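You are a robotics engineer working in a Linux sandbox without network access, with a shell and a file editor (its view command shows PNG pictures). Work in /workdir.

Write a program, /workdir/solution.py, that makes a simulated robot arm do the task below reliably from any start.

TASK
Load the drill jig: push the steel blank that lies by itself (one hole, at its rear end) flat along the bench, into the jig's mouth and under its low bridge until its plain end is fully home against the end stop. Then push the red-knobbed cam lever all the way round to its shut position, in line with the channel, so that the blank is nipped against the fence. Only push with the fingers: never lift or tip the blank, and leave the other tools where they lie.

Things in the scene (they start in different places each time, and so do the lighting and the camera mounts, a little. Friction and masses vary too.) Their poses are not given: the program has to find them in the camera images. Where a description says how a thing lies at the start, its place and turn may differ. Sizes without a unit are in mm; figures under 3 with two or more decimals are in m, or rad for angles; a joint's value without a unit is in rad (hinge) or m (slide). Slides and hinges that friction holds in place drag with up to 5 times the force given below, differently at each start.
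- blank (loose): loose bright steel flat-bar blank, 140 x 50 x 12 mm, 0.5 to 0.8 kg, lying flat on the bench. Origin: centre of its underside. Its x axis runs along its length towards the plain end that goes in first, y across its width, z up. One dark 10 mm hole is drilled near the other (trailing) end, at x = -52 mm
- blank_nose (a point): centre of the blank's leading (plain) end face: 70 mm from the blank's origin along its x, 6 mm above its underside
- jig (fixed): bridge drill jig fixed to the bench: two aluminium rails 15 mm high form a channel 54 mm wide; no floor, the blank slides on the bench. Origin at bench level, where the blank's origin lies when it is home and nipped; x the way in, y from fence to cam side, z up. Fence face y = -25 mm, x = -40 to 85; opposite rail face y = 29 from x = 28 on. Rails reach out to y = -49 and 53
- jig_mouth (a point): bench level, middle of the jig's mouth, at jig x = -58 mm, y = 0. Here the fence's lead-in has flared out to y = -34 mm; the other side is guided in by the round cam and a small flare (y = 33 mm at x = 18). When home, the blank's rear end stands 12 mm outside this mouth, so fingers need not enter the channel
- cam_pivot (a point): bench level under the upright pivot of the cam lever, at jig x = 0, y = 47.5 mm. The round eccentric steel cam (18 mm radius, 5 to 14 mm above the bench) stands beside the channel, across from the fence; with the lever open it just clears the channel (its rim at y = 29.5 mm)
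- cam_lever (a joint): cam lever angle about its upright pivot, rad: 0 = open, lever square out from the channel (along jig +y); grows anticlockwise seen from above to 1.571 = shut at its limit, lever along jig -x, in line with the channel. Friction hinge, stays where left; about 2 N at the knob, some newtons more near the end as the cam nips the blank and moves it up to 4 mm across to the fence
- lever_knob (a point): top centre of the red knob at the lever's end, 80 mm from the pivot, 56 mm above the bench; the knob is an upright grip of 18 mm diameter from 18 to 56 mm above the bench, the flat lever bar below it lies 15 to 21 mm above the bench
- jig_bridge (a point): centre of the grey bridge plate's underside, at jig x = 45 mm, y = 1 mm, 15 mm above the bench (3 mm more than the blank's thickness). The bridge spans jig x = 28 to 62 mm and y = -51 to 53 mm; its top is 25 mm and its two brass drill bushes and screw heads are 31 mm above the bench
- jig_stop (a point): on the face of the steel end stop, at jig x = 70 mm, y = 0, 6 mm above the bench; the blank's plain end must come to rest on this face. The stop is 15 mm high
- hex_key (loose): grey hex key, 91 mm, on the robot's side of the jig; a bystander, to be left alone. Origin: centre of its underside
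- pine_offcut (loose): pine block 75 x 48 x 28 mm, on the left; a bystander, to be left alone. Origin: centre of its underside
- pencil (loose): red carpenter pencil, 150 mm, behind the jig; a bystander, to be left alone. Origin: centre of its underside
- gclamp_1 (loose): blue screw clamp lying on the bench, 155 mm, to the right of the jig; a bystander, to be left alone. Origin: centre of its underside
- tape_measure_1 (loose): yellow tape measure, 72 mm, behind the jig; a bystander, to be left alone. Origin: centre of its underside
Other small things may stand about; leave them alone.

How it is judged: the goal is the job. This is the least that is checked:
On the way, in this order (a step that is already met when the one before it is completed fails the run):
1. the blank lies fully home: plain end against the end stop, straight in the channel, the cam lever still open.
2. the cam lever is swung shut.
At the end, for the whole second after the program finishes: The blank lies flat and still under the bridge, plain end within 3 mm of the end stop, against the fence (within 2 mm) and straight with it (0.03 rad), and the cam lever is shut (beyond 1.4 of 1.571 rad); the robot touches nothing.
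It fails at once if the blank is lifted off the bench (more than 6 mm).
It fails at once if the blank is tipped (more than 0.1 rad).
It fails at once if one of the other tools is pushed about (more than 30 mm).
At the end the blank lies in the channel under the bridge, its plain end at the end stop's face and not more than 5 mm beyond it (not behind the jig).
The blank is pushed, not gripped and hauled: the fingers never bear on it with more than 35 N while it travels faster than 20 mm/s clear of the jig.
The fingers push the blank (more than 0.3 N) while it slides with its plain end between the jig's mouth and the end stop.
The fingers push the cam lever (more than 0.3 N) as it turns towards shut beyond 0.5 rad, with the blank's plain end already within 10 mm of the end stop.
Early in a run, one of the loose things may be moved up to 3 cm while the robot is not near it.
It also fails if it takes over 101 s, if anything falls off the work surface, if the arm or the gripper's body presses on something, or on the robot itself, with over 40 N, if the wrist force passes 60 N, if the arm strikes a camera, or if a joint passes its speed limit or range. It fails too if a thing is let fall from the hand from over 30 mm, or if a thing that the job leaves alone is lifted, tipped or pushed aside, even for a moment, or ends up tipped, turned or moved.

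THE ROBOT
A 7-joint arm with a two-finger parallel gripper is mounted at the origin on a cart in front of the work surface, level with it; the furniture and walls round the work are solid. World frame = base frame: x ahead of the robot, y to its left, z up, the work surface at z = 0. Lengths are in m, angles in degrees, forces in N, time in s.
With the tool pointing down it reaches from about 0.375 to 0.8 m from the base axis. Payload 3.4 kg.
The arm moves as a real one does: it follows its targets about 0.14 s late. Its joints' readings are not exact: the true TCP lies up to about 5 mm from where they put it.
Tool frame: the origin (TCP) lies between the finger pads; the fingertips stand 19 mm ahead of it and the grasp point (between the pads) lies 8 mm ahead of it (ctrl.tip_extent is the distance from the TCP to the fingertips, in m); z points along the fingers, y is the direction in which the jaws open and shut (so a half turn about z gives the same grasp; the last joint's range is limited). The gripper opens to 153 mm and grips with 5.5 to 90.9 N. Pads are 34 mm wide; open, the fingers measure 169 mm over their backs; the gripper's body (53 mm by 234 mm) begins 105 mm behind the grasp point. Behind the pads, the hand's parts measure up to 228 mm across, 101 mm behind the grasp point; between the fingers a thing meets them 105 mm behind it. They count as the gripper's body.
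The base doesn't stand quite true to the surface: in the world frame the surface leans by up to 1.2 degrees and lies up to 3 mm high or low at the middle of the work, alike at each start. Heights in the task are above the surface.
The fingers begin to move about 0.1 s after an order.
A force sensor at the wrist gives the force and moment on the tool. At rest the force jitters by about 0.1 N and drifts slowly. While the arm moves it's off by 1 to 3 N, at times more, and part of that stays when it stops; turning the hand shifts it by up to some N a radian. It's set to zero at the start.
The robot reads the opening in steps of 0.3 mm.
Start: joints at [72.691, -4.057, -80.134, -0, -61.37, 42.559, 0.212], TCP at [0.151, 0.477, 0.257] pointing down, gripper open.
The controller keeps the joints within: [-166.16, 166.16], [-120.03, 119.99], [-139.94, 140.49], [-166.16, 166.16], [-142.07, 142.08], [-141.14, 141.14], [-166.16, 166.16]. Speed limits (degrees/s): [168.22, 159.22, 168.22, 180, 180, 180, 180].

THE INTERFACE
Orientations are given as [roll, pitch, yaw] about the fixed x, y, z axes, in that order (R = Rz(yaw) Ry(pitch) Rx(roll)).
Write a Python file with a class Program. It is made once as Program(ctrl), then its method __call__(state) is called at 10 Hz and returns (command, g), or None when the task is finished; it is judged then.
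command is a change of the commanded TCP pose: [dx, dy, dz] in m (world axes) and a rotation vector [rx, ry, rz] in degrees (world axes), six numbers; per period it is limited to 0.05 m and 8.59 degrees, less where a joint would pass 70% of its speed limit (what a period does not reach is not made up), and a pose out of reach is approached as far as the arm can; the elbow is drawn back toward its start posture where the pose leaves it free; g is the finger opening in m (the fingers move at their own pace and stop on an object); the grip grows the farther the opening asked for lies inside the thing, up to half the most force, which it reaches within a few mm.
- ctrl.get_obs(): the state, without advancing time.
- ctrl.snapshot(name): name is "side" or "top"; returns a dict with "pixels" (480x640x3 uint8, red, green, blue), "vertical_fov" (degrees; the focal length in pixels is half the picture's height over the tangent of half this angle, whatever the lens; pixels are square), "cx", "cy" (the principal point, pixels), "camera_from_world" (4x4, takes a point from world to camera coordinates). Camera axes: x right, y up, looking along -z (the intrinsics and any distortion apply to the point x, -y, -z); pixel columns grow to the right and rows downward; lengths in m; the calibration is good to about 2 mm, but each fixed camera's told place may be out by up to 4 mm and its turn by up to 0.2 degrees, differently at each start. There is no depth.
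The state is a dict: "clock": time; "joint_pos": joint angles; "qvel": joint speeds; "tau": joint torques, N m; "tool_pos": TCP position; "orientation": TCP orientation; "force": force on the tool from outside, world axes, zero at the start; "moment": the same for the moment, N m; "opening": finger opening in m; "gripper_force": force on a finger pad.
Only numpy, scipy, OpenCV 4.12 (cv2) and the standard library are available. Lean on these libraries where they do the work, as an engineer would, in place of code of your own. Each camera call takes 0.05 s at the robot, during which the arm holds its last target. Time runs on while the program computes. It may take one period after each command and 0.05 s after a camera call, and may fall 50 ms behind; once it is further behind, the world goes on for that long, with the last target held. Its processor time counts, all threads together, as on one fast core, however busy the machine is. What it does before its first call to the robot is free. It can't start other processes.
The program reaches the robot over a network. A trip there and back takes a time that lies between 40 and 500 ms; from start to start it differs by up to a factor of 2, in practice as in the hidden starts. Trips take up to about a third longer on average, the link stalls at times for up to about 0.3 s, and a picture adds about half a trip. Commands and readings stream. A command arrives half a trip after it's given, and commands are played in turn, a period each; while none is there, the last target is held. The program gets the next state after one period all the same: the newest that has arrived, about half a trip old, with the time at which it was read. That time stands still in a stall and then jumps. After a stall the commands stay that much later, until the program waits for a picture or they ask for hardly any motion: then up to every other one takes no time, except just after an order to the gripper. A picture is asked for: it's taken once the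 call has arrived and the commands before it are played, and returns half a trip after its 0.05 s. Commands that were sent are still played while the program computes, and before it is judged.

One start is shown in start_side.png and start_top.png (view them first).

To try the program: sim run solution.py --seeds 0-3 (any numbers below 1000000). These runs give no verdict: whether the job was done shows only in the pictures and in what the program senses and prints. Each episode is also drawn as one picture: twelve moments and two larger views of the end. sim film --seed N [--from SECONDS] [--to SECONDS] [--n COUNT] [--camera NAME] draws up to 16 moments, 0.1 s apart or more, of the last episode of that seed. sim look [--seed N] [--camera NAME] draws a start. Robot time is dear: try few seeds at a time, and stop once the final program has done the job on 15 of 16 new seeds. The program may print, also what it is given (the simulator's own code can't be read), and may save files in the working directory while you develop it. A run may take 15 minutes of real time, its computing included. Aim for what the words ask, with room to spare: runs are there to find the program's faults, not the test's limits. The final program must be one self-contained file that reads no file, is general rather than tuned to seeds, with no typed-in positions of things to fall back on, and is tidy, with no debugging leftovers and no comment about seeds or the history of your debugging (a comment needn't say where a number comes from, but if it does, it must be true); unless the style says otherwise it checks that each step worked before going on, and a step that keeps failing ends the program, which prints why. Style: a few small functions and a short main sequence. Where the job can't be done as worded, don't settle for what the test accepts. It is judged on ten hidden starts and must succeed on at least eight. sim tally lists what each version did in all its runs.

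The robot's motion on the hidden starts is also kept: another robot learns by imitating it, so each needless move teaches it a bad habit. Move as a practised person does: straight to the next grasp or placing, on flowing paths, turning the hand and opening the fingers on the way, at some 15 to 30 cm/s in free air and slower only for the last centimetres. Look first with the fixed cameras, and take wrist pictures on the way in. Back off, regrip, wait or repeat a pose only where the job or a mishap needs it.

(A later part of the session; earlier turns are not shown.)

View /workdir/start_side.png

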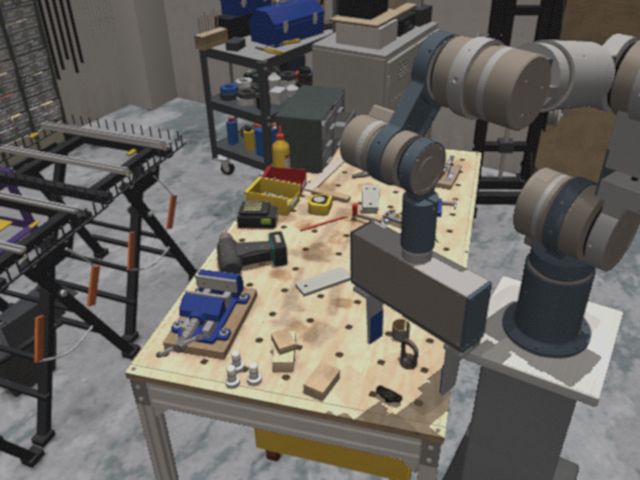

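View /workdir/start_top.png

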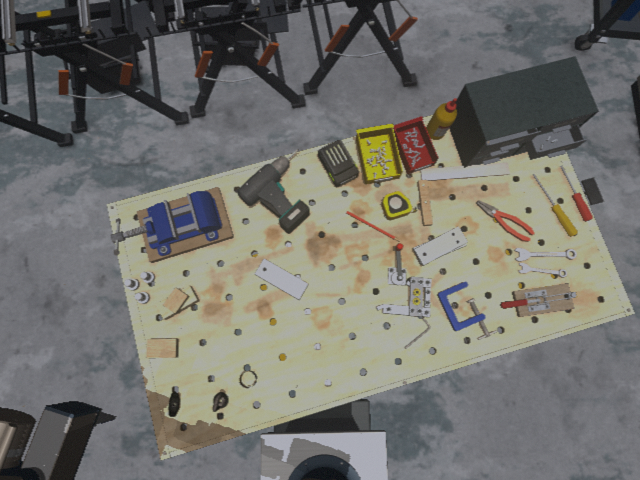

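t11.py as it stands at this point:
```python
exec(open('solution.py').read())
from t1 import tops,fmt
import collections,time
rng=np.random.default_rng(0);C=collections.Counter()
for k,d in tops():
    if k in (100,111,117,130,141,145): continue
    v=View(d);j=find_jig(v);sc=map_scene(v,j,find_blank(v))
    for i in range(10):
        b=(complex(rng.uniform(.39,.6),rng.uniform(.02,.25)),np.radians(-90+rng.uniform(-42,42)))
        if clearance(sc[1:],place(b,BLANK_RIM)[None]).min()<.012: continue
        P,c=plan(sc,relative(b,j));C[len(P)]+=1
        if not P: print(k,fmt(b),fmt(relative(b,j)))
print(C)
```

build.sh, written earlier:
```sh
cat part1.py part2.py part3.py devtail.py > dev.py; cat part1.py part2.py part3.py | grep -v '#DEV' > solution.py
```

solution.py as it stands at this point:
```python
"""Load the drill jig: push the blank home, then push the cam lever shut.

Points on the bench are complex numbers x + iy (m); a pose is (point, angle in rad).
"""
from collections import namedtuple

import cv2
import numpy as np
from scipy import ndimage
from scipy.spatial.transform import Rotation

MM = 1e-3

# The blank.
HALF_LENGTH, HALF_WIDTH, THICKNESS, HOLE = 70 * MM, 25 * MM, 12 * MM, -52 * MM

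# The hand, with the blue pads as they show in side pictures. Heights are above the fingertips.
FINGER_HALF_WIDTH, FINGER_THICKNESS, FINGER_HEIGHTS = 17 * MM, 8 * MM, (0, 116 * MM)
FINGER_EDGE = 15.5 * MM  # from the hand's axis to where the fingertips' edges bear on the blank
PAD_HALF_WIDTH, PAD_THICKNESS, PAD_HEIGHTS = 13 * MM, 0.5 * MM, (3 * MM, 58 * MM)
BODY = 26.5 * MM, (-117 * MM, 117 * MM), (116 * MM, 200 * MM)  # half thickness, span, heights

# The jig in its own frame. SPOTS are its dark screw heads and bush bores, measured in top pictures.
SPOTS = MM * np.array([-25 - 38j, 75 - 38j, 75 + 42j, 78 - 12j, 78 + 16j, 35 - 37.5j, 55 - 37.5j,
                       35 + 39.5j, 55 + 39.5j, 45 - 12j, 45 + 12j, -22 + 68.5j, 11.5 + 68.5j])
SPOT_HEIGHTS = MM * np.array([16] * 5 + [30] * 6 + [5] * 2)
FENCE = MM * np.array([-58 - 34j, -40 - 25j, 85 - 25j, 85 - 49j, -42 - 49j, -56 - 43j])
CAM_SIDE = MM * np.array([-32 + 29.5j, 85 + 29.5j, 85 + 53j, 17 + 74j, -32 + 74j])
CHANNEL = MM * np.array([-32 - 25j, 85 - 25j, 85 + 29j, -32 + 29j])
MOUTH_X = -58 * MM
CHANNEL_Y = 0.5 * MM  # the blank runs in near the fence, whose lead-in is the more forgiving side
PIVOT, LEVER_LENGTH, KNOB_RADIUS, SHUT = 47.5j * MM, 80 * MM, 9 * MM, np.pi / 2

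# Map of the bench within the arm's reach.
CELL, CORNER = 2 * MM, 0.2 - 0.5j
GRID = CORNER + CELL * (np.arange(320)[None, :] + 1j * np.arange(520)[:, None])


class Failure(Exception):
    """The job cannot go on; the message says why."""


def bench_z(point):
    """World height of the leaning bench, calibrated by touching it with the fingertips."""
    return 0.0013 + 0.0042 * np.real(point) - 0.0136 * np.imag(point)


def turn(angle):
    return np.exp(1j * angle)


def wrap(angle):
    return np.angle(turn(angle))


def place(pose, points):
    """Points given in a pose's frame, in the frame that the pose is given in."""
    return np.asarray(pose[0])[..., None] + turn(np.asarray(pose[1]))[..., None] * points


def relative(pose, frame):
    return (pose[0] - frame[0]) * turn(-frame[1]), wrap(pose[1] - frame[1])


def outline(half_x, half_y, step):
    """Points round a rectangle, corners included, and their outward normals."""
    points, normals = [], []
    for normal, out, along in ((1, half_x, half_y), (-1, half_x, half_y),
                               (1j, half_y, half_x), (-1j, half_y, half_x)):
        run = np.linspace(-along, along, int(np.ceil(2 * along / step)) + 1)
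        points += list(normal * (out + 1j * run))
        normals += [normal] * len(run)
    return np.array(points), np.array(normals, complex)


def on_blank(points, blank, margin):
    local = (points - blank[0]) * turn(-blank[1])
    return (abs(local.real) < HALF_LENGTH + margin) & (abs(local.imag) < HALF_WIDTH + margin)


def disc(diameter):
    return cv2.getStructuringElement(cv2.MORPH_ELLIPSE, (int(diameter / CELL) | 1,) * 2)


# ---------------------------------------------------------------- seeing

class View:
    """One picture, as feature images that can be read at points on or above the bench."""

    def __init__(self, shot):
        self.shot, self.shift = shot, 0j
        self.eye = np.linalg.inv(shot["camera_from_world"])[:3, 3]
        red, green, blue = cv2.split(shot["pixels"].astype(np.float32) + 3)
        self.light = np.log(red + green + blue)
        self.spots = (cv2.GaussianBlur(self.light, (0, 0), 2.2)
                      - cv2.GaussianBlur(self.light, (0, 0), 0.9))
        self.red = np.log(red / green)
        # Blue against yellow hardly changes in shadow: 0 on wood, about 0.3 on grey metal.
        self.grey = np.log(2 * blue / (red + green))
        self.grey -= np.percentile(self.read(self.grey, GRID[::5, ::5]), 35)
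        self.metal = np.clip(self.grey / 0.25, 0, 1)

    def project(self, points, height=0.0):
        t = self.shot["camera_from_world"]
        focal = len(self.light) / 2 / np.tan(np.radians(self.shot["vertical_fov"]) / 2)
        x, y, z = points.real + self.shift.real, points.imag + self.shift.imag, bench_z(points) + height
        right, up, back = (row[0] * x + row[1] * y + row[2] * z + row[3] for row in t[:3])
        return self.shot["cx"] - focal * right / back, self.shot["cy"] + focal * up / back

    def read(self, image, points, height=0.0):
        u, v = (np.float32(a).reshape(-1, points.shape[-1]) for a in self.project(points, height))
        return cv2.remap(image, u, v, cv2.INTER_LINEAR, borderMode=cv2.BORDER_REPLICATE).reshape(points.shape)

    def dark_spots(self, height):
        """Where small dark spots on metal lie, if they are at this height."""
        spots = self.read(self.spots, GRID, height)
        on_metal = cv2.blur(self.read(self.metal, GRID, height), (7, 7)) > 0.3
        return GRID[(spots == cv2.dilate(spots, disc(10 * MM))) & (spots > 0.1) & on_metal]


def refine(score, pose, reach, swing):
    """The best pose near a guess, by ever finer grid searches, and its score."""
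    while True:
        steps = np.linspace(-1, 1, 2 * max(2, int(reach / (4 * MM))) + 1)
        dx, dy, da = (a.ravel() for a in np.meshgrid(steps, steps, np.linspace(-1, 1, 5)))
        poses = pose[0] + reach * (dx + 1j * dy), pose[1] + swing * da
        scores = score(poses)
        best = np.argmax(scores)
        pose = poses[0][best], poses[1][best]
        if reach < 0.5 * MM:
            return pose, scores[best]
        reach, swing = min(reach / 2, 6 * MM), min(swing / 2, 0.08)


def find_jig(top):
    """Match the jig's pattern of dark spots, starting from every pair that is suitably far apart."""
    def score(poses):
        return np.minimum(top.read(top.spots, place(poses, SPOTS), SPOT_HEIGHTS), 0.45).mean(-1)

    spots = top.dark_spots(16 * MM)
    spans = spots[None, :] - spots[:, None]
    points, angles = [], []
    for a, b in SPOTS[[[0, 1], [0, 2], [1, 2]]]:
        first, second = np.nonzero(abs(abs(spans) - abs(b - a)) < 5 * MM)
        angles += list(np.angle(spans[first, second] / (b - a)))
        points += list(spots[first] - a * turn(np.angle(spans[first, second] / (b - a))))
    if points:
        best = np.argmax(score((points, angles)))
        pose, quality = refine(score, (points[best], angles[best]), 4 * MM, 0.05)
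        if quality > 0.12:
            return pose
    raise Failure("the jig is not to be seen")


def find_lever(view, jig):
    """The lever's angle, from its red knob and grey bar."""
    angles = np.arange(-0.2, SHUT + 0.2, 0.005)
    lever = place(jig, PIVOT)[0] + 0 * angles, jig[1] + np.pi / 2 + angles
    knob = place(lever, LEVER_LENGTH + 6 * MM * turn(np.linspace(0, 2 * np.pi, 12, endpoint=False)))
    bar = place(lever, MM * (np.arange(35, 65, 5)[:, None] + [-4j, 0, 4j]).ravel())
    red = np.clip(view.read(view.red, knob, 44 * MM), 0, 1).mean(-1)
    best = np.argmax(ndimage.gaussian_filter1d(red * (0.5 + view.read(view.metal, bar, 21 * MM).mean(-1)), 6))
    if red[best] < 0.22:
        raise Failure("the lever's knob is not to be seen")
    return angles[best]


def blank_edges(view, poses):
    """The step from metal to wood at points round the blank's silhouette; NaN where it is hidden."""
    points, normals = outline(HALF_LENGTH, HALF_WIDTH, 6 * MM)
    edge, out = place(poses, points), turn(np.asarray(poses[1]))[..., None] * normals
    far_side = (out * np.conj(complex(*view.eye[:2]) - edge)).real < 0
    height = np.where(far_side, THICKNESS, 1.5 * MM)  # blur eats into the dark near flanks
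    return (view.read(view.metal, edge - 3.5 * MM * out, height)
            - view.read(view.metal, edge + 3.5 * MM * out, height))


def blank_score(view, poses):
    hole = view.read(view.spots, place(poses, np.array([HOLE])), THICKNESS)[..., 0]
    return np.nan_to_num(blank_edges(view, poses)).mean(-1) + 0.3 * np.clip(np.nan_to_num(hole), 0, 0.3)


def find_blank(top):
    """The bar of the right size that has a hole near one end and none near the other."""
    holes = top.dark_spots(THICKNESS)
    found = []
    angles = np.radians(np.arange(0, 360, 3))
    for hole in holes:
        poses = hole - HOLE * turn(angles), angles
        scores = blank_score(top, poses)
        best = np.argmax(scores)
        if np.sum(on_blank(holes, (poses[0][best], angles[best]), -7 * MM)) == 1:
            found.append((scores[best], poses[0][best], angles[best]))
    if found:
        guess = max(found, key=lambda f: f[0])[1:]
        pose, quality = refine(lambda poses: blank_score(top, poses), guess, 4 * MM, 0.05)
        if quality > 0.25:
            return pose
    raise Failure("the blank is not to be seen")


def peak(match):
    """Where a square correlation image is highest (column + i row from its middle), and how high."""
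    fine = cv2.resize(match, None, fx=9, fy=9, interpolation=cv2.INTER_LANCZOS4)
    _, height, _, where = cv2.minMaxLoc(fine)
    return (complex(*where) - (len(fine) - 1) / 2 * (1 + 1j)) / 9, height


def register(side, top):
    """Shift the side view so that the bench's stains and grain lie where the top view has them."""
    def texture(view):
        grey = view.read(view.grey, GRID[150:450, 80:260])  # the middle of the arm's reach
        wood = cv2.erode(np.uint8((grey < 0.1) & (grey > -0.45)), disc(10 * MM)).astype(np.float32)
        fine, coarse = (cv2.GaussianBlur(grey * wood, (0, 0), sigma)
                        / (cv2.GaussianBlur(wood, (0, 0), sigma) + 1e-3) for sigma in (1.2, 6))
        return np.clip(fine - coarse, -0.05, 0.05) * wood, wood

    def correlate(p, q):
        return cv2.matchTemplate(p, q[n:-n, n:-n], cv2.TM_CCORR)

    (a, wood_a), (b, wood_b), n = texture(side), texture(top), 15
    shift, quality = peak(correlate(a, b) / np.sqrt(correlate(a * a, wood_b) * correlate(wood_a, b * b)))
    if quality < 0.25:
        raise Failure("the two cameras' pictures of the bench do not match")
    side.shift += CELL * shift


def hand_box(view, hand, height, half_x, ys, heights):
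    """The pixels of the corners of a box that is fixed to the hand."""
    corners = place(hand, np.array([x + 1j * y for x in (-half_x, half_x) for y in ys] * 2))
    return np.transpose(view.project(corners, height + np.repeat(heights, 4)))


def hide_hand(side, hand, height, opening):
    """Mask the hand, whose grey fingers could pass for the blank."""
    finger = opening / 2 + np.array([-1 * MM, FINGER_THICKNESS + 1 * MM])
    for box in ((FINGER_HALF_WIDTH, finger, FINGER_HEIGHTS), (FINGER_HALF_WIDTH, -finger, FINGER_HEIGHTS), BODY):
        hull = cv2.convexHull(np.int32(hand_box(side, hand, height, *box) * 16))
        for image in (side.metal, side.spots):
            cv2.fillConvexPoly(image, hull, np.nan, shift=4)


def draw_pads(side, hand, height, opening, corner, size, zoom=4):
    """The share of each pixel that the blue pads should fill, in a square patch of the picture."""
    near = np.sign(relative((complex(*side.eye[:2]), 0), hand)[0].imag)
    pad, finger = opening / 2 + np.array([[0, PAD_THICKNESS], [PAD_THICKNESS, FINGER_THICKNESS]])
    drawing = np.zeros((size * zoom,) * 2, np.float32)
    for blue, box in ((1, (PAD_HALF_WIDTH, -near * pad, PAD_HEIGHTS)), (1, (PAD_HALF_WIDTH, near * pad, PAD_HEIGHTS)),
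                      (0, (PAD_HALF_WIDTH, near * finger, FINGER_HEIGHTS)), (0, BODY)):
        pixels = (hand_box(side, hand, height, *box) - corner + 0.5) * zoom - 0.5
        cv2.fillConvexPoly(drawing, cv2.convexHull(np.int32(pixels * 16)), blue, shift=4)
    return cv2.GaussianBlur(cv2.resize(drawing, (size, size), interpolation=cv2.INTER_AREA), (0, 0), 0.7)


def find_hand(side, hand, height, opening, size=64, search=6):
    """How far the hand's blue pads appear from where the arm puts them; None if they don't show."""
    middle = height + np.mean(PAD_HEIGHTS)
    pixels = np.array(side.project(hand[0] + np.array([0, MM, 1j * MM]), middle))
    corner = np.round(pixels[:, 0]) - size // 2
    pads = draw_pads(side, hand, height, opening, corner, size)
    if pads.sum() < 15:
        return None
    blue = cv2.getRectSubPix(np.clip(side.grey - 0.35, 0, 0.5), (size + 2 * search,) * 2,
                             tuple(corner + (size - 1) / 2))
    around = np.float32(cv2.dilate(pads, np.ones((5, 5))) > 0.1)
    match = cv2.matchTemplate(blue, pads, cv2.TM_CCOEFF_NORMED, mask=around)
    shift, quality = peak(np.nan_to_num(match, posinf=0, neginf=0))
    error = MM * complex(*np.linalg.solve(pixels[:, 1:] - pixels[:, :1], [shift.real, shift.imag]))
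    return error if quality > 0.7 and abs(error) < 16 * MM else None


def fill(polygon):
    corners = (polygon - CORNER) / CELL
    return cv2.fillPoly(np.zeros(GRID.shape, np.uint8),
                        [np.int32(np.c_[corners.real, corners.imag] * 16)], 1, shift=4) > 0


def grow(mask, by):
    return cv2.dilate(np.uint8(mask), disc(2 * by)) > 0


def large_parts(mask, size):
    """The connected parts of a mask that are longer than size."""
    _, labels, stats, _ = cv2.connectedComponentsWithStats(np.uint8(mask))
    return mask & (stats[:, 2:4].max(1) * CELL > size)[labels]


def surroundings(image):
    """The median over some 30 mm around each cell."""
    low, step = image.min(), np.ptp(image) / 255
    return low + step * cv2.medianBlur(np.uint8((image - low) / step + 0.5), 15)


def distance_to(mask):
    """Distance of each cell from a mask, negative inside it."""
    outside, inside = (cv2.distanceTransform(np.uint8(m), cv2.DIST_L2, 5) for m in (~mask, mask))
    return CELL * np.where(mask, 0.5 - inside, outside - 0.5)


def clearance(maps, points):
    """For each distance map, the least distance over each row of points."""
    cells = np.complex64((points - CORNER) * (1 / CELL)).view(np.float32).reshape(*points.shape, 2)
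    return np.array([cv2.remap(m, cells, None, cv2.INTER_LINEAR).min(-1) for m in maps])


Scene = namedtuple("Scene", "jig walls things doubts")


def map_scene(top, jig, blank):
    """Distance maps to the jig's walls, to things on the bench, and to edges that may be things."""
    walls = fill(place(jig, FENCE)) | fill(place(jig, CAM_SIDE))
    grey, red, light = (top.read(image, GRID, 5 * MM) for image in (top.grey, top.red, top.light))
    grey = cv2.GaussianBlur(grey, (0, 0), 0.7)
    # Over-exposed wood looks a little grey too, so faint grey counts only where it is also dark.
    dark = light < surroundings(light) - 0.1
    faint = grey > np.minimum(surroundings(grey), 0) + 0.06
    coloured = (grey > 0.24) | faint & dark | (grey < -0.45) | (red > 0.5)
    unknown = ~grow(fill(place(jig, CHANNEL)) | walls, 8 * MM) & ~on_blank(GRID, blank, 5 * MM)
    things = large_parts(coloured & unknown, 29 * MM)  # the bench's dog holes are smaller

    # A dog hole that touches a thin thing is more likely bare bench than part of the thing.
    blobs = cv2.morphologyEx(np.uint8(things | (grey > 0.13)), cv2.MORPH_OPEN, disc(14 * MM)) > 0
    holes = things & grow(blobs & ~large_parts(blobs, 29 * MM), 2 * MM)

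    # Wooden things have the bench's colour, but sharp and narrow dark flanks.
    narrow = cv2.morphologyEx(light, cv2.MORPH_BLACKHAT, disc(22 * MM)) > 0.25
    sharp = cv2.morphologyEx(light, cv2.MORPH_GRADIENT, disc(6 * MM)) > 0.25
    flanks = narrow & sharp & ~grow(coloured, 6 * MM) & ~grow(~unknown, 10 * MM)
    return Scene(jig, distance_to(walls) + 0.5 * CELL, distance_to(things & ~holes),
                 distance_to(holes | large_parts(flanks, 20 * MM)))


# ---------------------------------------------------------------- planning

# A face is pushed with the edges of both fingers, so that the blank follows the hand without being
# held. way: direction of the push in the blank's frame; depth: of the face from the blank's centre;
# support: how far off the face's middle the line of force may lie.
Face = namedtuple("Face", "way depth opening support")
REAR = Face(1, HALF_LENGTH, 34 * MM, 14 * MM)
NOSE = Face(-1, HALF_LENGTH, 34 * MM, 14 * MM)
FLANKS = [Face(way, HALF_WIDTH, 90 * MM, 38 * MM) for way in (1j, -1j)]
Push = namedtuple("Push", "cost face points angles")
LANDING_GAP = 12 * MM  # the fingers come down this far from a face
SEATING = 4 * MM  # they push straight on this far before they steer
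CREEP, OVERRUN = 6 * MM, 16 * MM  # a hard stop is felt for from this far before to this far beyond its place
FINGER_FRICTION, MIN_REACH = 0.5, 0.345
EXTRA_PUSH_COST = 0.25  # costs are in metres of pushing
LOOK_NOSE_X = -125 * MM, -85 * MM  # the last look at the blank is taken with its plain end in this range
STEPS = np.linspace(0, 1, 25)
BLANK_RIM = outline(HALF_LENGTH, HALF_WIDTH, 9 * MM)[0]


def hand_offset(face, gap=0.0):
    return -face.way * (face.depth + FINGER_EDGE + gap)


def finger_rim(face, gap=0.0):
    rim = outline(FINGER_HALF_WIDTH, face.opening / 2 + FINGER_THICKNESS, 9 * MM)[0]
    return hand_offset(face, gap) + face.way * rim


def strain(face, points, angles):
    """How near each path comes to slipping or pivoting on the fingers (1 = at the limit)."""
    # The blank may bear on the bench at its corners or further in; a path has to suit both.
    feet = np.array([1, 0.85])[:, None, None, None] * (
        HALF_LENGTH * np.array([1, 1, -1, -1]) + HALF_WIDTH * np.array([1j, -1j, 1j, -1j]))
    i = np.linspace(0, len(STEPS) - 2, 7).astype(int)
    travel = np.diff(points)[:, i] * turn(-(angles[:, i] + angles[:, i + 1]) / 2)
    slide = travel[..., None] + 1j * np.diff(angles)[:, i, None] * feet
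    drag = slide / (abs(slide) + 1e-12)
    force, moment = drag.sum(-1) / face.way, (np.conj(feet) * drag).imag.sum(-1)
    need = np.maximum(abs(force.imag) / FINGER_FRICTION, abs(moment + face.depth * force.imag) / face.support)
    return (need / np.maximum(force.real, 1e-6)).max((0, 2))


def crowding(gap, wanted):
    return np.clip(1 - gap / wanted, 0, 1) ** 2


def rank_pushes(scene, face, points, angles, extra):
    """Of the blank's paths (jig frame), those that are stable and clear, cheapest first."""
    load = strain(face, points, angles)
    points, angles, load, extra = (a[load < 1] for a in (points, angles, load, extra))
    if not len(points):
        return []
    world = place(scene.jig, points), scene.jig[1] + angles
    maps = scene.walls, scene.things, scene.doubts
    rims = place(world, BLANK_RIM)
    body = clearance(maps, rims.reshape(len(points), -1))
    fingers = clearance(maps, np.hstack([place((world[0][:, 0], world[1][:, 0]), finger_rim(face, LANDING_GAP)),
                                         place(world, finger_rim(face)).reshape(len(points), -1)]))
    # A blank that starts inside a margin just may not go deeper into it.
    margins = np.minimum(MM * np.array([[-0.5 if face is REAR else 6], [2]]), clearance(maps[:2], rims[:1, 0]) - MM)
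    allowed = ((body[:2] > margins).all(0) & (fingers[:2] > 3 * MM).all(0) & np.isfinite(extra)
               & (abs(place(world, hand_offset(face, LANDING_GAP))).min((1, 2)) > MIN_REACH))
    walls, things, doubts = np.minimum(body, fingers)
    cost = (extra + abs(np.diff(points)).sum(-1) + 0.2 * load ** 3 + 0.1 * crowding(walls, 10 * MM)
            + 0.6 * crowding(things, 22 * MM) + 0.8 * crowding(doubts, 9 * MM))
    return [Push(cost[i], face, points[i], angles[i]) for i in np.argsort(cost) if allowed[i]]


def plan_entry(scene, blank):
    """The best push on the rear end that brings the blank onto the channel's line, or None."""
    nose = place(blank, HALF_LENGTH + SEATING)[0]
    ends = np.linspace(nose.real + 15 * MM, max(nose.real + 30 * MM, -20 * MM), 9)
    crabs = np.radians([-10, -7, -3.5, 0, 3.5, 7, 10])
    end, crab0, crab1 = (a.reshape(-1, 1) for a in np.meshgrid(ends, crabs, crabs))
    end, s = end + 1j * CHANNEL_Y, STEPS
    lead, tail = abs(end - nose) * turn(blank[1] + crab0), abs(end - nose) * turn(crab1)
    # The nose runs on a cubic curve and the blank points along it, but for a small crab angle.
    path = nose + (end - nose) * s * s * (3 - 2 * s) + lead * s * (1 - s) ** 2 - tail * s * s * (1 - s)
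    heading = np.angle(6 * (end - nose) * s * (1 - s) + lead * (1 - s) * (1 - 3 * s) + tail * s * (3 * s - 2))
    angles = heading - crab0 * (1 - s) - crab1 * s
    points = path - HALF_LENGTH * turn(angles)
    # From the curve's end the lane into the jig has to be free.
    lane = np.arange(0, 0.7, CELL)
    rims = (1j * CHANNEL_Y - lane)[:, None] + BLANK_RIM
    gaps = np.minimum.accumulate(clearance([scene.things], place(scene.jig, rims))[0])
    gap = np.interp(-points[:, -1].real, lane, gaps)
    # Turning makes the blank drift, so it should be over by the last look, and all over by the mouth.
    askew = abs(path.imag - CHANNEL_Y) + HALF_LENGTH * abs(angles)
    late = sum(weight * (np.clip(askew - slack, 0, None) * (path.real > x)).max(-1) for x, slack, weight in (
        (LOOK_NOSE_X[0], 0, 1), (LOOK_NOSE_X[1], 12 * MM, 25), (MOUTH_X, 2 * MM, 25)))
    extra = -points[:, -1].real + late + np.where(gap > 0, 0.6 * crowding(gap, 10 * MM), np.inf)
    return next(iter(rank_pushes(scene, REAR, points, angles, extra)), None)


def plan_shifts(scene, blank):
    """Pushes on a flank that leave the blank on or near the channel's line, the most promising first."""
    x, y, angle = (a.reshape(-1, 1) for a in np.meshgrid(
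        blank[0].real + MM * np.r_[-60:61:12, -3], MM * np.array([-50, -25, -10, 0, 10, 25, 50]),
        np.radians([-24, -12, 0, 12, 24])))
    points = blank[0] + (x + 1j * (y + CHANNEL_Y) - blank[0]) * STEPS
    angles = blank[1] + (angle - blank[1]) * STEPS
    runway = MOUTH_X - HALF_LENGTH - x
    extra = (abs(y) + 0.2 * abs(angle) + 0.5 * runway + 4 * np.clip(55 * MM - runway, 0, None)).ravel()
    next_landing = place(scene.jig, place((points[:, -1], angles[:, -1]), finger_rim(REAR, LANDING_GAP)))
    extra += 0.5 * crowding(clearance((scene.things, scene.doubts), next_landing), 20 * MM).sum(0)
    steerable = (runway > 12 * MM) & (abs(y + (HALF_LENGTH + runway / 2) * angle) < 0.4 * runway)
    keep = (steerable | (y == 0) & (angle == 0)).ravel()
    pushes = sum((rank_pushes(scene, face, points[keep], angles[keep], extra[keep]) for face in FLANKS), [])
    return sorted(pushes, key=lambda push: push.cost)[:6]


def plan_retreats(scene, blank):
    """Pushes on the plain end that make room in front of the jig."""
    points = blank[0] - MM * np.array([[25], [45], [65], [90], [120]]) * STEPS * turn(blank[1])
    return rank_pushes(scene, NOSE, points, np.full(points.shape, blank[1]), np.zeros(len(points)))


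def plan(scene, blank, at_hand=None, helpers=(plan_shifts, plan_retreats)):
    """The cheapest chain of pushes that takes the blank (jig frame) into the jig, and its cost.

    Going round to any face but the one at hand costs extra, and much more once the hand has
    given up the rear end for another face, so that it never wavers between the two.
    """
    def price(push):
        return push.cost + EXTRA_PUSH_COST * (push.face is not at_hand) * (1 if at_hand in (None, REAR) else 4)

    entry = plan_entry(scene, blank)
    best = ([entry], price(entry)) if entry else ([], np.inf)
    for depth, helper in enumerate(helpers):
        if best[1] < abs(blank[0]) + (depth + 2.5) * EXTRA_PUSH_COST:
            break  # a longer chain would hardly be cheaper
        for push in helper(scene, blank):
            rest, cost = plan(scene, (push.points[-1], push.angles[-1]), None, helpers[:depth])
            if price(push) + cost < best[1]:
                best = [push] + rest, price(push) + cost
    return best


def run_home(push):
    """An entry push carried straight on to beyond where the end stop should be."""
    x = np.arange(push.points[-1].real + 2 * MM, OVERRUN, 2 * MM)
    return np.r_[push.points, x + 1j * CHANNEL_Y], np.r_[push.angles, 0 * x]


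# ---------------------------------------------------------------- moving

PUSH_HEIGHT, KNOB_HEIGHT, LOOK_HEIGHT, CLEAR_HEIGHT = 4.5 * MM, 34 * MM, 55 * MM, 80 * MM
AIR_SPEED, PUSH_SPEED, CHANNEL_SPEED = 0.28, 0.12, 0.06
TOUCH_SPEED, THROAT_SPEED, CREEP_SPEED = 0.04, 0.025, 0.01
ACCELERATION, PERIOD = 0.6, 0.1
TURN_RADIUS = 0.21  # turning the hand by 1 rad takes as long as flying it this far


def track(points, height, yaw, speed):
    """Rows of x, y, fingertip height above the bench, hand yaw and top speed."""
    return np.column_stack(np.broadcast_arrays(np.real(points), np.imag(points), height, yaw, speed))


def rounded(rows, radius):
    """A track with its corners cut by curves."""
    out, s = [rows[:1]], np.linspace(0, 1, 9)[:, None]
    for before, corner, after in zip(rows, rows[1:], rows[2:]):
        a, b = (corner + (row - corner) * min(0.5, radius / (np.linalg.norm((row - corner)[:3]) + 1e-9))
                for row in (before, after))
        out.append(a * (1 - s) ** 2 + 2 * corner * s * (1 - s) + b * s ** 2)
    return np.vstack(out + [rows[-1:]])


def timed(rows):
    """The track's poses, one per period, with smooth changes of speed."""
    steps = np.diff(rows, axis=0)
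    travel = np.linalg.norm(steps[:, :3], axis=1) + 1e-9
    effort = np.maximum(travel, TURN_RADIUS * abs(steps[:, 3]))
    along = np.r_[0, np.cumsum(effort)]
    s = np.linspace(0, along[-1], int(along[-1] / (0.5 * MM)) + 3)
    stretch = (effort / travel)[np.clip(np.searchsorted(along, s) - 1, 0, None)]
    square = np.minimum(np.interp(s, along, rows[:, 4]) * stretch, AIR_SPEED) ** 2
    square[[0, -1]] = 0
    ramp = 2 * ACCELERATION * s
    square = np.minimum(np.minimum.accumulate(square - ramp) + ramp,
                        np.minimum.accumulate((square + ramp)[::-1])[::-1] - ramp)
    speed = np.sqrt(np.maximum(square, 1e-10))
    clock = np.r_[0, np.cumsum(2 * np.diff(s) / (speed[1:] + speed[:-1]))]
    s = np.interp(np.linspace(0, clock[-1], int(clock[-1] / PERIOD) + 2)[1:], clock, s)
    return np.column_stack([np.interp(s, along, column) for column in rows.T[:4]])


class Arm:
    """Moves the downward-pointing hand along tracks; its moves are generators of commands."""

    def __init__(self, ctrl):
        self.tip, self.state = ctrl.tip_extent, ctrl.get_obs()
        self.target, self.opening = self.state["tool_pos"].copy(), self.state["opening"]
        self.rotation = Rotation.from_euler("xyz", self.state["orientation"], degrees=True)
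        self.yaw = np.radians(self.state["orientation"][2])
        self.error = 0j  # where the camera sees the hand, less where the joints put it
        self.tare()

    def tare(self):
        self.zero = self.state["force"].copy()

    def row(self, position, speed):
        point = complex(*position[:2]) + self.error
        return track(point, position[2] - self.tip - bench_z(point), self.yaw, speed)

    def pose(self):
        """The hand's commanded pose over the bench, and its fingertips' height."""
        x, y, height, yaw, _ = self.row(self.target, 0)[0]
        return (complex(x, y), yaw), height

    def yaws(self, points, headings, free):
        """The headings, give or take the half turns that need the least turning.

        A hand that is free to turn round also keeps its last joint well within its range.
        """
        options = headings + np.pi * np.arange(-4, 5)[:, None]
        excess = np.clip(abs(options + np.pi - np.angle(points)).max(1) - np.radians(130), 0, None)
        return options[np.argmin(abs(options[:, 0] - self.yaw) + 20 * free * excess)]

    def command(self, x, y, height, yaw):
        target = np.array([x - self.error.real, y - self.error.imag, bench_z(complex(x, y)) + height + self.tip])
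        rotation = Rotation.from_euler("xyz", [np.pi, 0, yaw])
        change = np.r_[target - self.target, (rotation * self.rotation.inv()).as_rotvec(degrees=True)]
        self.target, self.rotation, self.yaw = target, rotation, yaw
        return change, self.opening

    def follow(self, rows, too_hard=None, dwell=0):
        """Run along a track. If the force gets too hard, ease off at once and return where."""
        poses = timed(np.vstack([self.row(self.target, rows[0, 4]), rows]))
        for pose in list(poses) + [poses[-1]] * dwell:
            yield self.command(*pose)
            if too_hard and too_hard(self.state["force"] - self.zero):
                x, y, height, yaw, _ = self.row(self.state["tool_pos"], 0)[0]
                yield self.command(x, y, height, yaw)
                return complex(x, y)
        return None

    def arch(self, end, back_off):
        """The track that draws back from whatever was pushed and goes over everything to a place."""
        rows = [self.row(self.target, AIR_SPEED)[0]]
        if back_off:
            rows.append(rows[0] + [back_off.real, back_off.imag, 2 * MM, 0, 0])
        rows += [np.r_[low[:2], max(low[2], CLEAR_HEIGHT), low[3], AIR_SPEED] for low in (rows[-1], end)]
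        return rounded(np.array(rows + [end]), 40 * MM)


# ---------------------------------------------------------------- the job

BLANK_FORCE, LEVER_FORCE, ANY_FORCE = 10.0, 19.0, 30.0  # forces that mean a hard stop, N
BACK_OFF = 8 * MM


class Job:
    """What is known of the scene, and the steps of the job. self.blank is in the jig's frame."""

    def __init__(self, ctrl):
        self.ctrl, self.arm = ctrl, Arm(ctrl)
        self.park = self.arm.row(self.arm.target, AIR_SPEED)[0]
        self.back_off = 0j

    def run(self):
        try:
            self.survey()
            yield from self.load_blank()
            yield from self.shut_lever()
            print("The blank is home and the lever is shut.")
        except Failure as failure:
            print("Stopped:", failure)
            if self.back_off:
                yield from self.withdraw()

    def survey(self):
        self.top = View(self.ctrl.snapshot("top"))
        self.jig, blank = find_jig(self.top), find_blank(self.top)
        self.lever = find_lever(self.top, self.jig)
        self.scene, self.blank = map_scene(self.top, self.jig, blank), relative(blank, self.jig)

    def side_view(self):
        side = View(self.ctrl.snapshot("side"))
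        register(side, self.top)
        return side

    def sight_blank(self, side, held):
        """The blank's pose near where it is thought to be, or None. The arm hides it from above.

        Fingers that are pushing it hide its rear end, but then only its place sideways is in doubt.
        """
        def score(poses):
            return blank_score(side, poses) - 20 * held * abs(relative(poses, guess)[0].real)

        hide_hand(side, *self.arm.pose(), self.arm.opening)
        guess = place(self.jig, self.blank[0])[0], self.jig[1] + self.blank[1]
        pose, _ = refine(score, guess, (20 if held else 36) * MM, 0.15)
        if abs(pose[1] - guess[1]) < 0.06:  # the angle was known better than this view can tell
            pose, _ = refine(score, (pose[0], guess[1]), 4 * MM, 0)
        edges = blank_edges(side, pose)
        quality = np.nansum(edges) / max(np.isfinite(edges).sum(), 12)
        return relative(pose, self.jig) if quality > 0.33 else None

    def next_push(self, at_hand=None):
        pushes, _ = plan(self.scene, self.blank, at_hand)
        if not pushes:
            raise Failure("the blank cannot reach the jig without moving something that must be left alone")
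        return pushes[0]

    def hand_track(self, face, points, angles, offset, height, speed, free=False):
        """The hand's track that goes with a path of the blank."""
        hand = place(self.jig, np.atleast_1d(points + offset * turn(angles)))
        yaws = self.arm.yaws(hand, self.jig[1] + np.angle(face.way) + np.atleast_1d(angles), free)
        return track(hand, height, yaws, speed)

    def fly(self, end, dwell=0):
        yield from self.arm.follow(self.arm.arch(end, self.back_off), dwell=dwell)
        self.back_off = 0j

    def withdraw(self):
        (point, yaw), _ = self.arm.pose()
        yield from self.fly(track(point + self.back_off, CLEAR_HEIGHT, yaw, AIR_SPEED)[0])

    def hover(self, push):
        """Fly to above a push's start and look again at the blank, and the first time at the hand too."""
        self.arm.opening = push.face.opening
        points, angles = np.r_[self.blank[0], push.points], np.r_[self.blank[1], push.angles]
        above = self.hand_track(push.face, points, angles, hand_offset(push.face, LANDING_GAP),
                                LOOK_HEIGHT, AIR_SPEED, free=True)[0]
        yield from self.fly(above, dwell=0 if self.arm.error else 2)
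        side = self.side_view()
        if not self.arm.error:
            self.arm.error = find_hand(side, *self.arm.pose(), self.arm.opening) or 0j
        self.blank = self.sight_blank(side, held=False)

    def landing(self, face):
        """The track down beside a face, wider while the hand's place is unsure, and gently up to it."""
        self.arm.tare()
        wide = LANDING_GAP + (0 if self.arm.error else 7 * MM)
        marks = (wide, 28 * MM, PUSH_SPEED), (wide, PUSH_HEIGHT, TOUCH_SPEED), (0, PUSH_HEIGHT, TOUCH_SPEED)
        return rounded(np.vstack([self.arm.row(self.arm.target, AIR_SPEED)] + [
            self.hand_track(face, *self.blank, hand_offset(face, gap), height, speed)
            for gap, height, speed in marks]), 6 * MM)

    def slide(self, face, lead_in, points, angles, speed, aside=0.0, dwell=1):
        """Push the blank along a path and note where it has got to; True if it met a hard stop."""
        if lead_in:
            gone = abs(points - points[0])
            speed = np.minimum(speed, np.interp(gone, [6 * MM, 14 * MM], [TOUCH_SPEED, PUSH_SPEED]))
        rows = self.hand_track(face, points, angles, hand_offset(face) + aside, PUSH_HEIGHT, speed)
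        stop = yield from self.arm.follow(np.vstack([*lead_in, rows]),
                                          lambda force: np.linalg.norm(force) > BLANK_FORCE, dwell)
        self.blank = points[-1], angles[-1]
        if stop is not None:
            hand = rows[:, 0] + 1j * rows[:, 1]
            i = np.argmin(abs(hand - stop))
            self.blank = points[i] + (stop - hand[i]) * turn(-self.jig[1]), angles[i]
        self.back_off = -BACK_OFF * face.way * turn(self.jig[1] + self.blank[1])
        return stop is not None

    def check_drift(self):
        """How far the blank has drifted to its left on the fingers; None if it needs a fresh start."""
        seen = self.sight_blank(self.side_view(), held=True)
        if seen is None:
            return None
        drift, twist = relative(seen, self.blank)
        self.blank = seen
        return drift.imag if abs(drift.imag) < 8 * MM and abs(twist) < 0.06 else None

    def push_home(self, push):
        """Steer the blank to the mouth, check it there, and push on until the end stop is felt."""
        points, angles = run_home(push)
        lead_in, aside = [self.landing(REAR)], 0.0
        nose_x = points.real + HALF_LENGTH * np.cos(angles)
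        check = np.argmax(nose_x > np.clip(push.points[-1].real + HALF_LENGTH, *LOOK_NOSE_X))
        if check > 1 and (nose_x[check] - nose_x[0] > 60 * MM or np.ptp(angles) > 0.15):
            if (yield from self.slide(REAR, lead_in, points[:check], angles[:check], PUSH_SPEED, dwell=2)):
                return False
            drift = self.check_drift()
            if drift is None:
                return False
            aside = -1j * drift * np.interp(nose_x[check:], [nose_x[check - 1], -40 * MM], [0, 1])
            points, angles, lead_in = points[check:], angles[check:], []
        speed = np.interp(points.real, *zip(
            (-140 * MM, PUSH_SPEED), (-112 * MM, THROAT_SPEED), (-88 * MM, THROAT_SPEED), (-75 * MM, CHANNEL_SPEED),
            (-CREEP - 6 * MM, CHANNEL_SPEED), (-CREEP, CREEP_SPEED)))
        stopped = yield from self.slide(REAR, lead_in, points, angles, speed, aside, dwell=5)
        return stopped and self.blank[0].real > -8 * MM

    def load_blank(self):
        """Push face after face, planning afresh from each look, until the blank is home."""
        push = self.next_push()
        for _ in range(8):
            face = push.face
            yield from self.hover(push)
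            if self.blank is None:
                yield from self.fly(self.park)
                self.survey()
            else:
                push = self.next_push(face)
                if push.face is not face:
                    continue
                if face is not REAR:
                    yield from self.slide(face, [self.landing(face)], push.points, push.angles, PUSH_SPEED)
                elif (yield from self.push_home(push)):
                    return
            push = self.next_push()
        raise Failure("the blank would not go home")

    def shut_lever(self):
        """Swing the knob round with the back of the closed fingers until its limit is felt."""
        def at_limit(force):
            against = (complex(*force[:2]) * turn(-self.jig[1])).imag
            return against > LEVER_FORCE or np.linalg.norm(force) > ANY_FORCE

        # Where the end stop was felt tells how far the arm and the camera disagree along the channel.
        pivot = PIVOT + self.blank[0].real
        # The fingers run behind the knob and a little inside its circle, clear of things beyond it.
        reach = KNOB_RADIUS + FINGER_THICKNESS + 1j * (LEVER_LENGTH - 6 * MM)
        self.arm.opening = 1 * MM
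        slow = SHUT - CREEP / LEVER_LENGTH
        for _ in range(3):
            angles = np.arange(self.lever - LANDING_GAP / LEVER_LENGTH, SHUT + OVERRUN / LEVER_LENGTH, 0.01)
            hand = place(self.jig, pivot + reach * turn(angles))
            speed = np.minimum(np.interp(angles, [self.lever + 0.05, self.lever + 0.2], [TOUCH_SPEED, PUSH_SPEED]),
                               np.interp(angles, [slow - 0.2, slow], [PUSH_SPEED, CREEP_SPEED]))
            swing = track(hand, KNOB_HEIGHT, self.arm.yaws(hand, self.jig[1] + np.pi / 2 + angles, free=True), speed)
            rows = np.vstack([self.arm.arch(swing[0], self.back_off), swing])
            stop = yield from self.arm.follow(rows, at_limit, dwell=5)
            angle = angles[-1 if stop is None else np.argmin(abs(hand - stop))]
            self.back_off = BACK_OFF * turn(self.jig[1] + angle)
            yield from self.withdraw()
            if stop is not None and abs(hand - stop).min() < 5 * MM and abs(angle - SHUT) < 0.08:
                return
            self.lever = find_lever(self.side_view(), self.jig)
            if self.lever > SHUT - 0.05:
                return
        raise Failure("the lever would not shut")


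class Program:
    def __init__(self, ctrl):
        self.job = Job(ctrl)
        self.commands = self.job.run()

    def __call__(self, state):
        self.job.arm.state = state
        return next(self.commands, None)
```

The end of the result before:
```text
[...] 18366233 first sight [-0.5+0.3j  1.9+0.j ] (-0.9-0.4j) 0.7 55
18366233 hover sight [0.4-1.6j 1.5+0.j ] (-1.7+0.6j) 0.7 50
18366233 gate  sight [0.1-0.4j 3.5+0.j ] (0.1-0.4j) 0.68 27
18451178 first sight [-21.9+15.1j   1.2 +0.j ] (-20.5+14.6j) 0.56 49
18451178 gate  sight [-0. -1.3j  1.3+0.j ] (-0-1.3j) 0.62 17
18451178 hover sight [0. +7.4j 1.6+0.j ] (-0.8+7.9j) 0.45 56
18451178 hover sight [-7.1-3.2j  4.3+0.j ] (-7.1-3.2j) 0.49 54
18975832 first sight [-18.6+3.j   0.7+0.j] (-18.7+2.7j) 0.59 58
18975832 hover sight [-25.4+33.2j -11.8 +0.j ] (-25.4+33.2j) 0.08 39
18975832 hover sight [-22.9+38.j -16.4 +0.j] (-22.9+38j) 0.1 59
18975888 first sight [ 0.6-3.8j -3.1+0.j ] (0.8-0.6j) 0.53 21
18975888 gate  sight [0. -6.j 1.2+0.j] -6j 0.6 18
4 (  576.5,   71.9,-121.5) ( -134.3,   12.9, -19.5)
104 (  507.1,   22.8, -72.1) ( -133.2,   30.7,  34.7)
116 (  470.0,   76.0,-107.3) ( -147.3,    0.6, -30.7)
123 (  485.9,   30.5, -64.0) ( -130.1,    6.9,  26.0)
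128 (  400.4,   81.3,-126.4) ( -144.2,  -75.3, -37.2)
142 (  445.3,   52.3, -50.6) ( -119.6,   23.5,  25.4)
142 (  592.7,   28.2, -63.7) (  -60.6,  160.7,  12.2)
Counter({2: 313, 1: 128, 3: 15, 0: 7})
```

```bash
cd /workdir; python3 - <<'E'
s=open('part2.py').read()
a=s.index("def plan_retreats");b=s.index("def plan(")
s=s[:a]+'''def plan_retreats(scene, blank):
    """Pushes that make room in front of the jig: back from the plain end, or aside and straighter."""
    points = blank[0] - MM * np.array([[25], [45], [65], [90]]) * STEPS * turn(blank[1])
    pushes = rank_pushes(scene, NOSE, points, np.full(points.shape, blank[1]), np.zeros(len(points)))
    far, lean, share = (a.reshape(-1, 1) for a in np.meshgrid(MM * np.array([50, 80, 110]), [0, 0.25], [0.3, 0.6, 1]))
    angles = blank[1] * (1 - share * STEPS)
    for face in FLANKS:
        points = blank[0] + far * STEPS * (face.way - lean) * turn(blank[1] * (1 - share / 2))
        pushes += rank_pushes(scene, face, points, angles, 0.5 * abs(angles[:, -1]) + points[:, -1].real - blank[0].real)[:2]
    return pushes


'''.replace("""        pushes += rank_pushes(scene, face, points, angles, 0.5 * abs(angles[:, -1]) + points[:, -1].real - blank[0].real)[:2]
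""","""        extra = 0.1 + 0.5 * abs(angles[:, -1]) + (points[:, -1] - blank[0]).real
        pushes += rank_pushes(scene, face, points, angles, extra)[:2]
""")+s[b:]
open('part2.py','w').write(s)
s=open('part3.py').read()
s=s.replace("if abs(pose[1] - guess[1]) < 0.06:","if abs(pose[1] - guess[1]) < 0.08:").replace("abs(twist) < 0.06","abs(twist) < 0.08")
open('part3.py','w').write(s)
E
sh build.sh; python3 t11.py; python3 t3.py s > t3.txt; sed 's/ [0-9.]* [0-9.]*$//' t3.txt | diff after.txt - ; awk '{print $NF}' t3.txt | sort -n | tail -9 | xargs; awk 'length>120' solution.py; for s in 3002 3007 122; do sim run dev.py --seeds $s > o$s.txt & done; wait; cat o3002.txt o3007.txt o122.txt| grep -v -E 'printed|drawn'
```

```text
123 (  485.9,   30.5, -64.0) ( -130.1,    6.9,  26.0)
128 (  400.4,   81.3,-126.4) ( -144.2,  -75.3, -37.2)
142 (  592.7,   28.2, -63.7) (  -60.6,  160.7,  12.2)
Counter({2: 305, 1: 127, 3: 28, 0: 3})
1c1
< 0 ( -181.2,  -84.0,  -8.3) [(1j, 0.29, -111), (1, 0.0, -65)] 0.6
---
> 0 ( -180.9,  -84.0,  -8.2) [(1j, 0.29, -110), (1, 0.0, -64)] 0.6
3,17c3,17
< 2 ( -376.7,  -25.6, -17.2) [(1, 0.76, -53)] 0.39
< 3 ( -422.6,   12.0,  33.4) [(1, 0.86, -60)] 0.44
< 4 ( -106.3,  -92.0,  -7.9) [(-1, 0.0, -125), (1j, 0.3, -113), (1, 0.0, -66)] 0.99
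< 5 ( -417.3,   73.7, -25.3) [((-0-1j), 0.12, -359), (1, 0.33, -224)] 0.85
< 6 ( -254.7,   41.1,  -7.6) [(1, 0.79, -56)] 0.38
< 7 ( -219.0,   48.4,  22.3) [((-0-1j), 0.6, -136), (1, 0.0, -93)] 0.61
< 100 ( -291.2,   52.8,  17.4) [] inf
< 101 ( -259.9,  -76.1,  10.8) [(1j, 0.38, -189), (1, 0.0, -114)] 0.64
< 102 ( -180.6,  -74.0,  12.4) [(1j, 0.36, -113), (1, 0.0, -66)] 0.6
< 103 ( -197.0,   67.5, -29.7) [((-0-1j), 0.57, -138), (1, 0.44, -58)] 0.73
< 104 ( -315.6,  -32.0,  23.5) [(1, 0.67, -73)] 0.35
< 105 ( -261.3,  -37.6,  11.0) [(1, 0.52, -58)] 0.3
< 106 ( -284.6,   24.6,   9.0) [((-0-1j), 0.36, -214), (1, 0.0, -63)] 0.61
< 107 ( -279.7,    0.1,   4.2) [(1, 0.33, -84)] 0.26
< 108 ( -293.5,   36.1,  32.2) [((-0-1j), 0.4, -199), (1, 0.34, -101)] 0.7
---
> 2 ( -377.0,  -26.0, -17.1) [(1, 0.76, -53)] 0.38
> 3 ( -422.6,   12.1,  33.4) [(1, 0.86, -60)] 0.44
> 4 ( -107.2,  -91.8,  -8.5) [(-1, 0.0, -126), (1j, 0.3, -114), (1, 0.0, -67)] 0.99
> 5 ( -417.5,   73.8, -24.7) [(1, 0.32, -138)] 0.82
> 6 ( -254.9,   41.1,  -7.7) [(1, 0.78, -56)] 0.38
> 7 ( -219.1,   48.4,  22.2) [((-0-1j), 0.6, -137), (1, 0.0, -93)] 0.61
> 100 ( -291.0,   52.8,  17.3) [] inf
> 101 ( -259.7,  -76.1,  10.8) [(1j, 0.38, -189), (1, 0.0, -114)] 0.64
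> 102 ( -180.5,  -73.8,  12.6) [(1j, 0.37, -113), (1, 0.0, -66)] 0.6
> 103 ( -196.9,   67.9, -30.4) [((-0-1j), 0.62, -138), (1, 0.44, -58)] 0.74
> 104 ( -315.4,  -32.1,  23.6) [(1, 0.68, -73)] 0.34
> 105 ( -261.1,  -37.7,  11.1) [(1, 0.52, -58)] 0.31
> 106 ( -285.1,   24.5,   8.6) [(1, 1.0, -64)] 0.49
> 107 ( -279.6,    0.3,   4.3) [(1, 0.31, -62)] 0.26
> 108 ( -293.8,   36.5,  32.1) [((-0-1j), 0.4, -199), (1, 0.34, -101)] 0.7
19,20c19,20
< 110 ( -365.7,   79.6,  27.3) [((-0-1j), 0.67, -271), (1, 0.0, -194)] 0.71
< 111 ( -301.8,   94.4,  -2.1) [] inf
---
> 110 ( -365.7,   79.8,  27.1) [((-0-1j), 0.67, -271), (1, 0.0, -194)] 0.71
> 111 ( -301.9,   94.4,  -2.1) [] inf
22,23c22,23
< 113 ( -353.1,  134.9,  -3.4) [((-0-1j), 0.3, -271), (1, 0.0, -165)] 0.71
< 114 ( -243.8,   58.4, -32.6) [(1, 0.73, -74)] 0.35
---
> 113 ( -353.1,  135.0,  -3.5) [((-0-1j), 0.3, -271), (1, 0.0, -165)] 0.71
> 114 ( -243.7,   58.4, -32.7) [(1, 0.73, -74)] 0.35
25,37c25,37
< 116 ( -226.9,   94.9,   1.3) [((-0-1j), 0.25, -144), (1, 0.0, -112)] 0.61
< 117 ( -300.1,  114.2, -23.0) [] inf
< 118 ( -204.0,   -1.8,  19.5) [((-0-1j), 0.63, -122), (1, 0.56, -51)] 0.74
< 119 ( -445.7,    6.4,  11.6) [((-0-1j), 0.42, -351), (1, 0.33, -219)] 0.85
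< 120 ( -245.9,  119.6, -38.1) [(1, 0.99, -58)] 0.68
< 121 ( -329.0,  113.3, -20.0) [(1, 0.86, -76)] 0.42
< 122 ( -326.4,  -38.8,  41.5) [(1, 0.98, -49)] 0.52
< 123 ( -182.7,   37.1,   2.2) [((-0-1j), 0.07, -112), (1, 0.0, -66)] 0.56
< 124 ( -212.7,   62.2,   5.4) [((-0-1j), 0.39, -130), (1, 0.0, -77)] 0.59
< 125 ( -340.3, -123.9,  40.5) [(1, 0.5, -82)] 0.3
< 126 ( -183.6,  111.6,   1.3) [((-0-1j), 0.05, -113), (1, 0.0, -66)] 0.6
< 127 ( -290.8,  181.1,  -4.4) [((-0-1j), 0.29, -208), (1, 0.0, -62)] 0.69
< 128 ( -150.9,   13.5,   6.6) [((-0-1j), 0.44, -80), (1, 0.0, -61)] 0.67
---
> 116 ( -226.8,   94.9,   1.3) [((-0-1j), 0.25, -144), (1, 0.0, -112)] 0.61
> 117 ( -300.0,  114.2, -22.6) [] inf
> 118 ( -203.8,   -1.8,  19.7) [((-0-1j), 0.63, -121), (1, 0.56, -51)] 0.74
> 119 ( -445.7,    6.5,  11.6) [((-0-1j), 0.42, -351), (1, 0.33, -219)] 0.85
> 120 ( -245.3,  118.8, -38.1) [(1, 0.99, -58)] 0.67
> 121 ( -329.3,  113.6, -20.1) [(1, 0.86, -76)] 0.42
> 122 ( -326.3,  -38.8,  41.3) [(1, 0.98, -49)] 0.52
> 123 ( -182.8,   37.2,   2.2) [((-0-1j), 0.07, -112), (1, 0.0, -66)] 0.56
> 124 ( -212.9,   62.4,   5.5) [((-0-1j), 0.39, -130), (1, 0.0, -77)] 0.59
> 125 ( -339.7, -123.7,  40.5) [(1, 0.5, -82)] 0.3
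> 126 ( -183.4,  111.6,   1.6) [((-0-1j), 0.06, -113), (1, 0.0, -66)] 0.6
> 127 ( -290.9,  181.1,  -4.4) [((-0-1j), 0.29, -208), (1, 0.0, -62)] 0.69
> 128 ( -150.7,   13.5,   6.6) [((-0-1j), 0.44, -80), (1, 0.0, -61)] 0.67
39c39
< 130 ( -246.1,   10.3,  -7.2) [] inf
---
> 130 ( -246.5,   10.5,  -7.0) [] inf
43,47c43,47
< 134 ( -269.1,   65.8,   2.7) [((-0-1j), 0.09, -199), (1, 0.0, -140)] 0.62
< 135 ( -216.3,  182.0, -19.5) [((-0-1j), 0.42, -170), (1, 0.0, -102)] 0.79
< 136 ( -369.8,  172.3,  -3.9) [(1, 0.99, -52)] 0.73
< 137 ( -290.5,   73.4,   3.3) [((-0-1j), 0.33, -208), (1, 0.0, -83)] 0.63
< 138 ( -200.4,   67.7, -33.9) [(1, 0.98, -58)] 0.56
---
> 134 ( -269.0,   65.9,   2.6) [((-0-1j), 0.09, -198), (1, 0.0, -139)] 0.62
> 135 ( -216.0,  182.0, -19.5) [((-0-1j), 0.42, -170), (1, 0.0, -101)] 0.79
> 136 ( -369.6,  172.3,  -4.0) [(1, 0.99, -52)] 0.73
> 137 ( -290.5,   73.4,   3.5) [((-0-1j), 0.33, -208), (1, 0.0, -83)] 0.63
> 138 ( -200.3,   67.7, -33.5) [(1, 1.0, -58)] 0.59
49,56c49,56
< 140 ( -296.6,  -93.8,  -8.6) [(1j, 0.25, -214), (1, 0.0, -63)] 0.65
< 141 ( -465.3,  -72.1,   9.6) [] inf
< 142 ( -296.5,  127.3, -32.7) [(1, 0.85, -69)] 0.42
< 143 ( -250.2,   82.6,  -7.1) [((-0-1j), 0.25, -180), (1, 0.0, -108)] 0.63
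< 144 ( -275.1,   85.0, -16.1) [((-0-1j), 0.28, -217), (1, 0.0, -86)] 0.66
< 145 ( -433.4,   73.7,  39.8) [] inf
< 146 ( -262.1,  -77.6,  23.6) [(1, 0.78, -59)] 0.39
< 147 ( -208.2,  168.3, -12.7) [((-0-1j), 0.41, -141), (1, 0.0, -96)] 0.66
---
> 140 ( -296.6,  -93.5,  -8.6) [(1j, 0.25, -214), (1, 0.0, -63)] 0.65
> 141 ( -465.3,  -72.1,   9.7) [] inf
> 142 ( -296.4,  127.3, -33.3) [(1, 0.85, -69)] 0.42
> 143 ( -250.5,   82.6,  -7.1) [((-0-1j), 0.25, -180), (1, 0.0, -108)] 0.63
> 144 ( -275.0,   84.9, -15.9) [((-0-1j), 0.28, -217), (1, 0.0, -86)] 0.66
> 145 ( -433.4,   73.3,  40.2) [] inf
> 146 ( -262.0,  -77.5,  23.2) [(1, 0.8, -59)] 0.4
> 147 ( -208.4,  168.4, -12.5) [((-0-1j), 0.4, -141), (1, 0.0, -96)] 0.66
0.17 0.23 0.29 0.69 0.99 1.03 1.15 1.21 1.33
seed 3002: ran (20.75 s, 0.21 s of it while the program computed)
  peaks (forces smoothed over 0.04 s; joint_speed as a share of its limit): {'wrist_N': 33.09, 'joint_speed': 0.38}
    LOG 19282650
    plan (-257.7-26.6j) 27.3 [(1, 0.97)]
    hand (3-5.2j) 0.76
    sight [ 0.6-3.2j -3. +0.j ] (-0.5-0.7j) 0.54 22
    plan (-257.8-27.4j) 27.3 [(1, 0.95)]
    sight [0. -5.9j 0.5+0.j ] -5.8j 0.62 18
    home True (8.1+0.6j)
    lever True 1.53
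    The blank is home and the lever is shut.
    T 16.95
    END hole off (1.6-1.5j) lever 1.605
1 run
seed 3007: ran (22.93 s, 0.29 s of it while the program computed)
  peaks (forces smoothed over 0.04 s; joint_speed as a share of its limit): {'wrist_N': 33.08, 'joint_speed': 0.46}
    LOG 19282697
    plan (-195.6-51j) -26.3 [(1j, 0.58), (1, 0.0)]
    hand (-0.5-4.1j) 0.98
    sight [-18.5+3.1j   0.5+0.j ] (-18.7+2.7j) 0.6 58
    plan (-211.2-40.3j) -26.3 [(1j, 0.77), (1, 0.0)]
    plan (-199.2+0.5j) 0.0 [(1, 0.0)]
    sight [1.6+3.1j 0.3+0.j ] (1.5+3.4j) 0.66 42
    plan (-197.7+3.9j) 0.0 [(1, 0.34)]
    home True (4.2+0.8j)
    lever True 1.59
    The blank is home and the lever is shut.
    T 19.4333
    END hole off (0.7+0j) lever 1.585
1 run
seed 122: ran (21.4 s, 0.41 s of it while the program computed)
  peaks (forces smoothed over 0.04 s; joint_speed as a share of its limit): {'wrist_N': 31.62, 'joint_speed': 0.39}
    LOG 19284053
    plan (-321.1-39.8j) 41.7 [(1, 0.98)]
    hand (-4.7-8j) 0.91
    sight [ 0.1-0.5j -0.7+0.j ] (0.1-0.5j) 0.6 65
    plan (-320.7-40.1j) 41.7 [(1, 0.98)]
    sight [-0.1-6.2j  0.5+0.j ] (-0.6-5.9j) 0.6 28
    home True (6.1+0.4j)
    lever True 1.56
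    The blank is home and the lever is shut.
    T 17.4833
    END hole off (0.2-0.6j) lever 1.59
1 run
```

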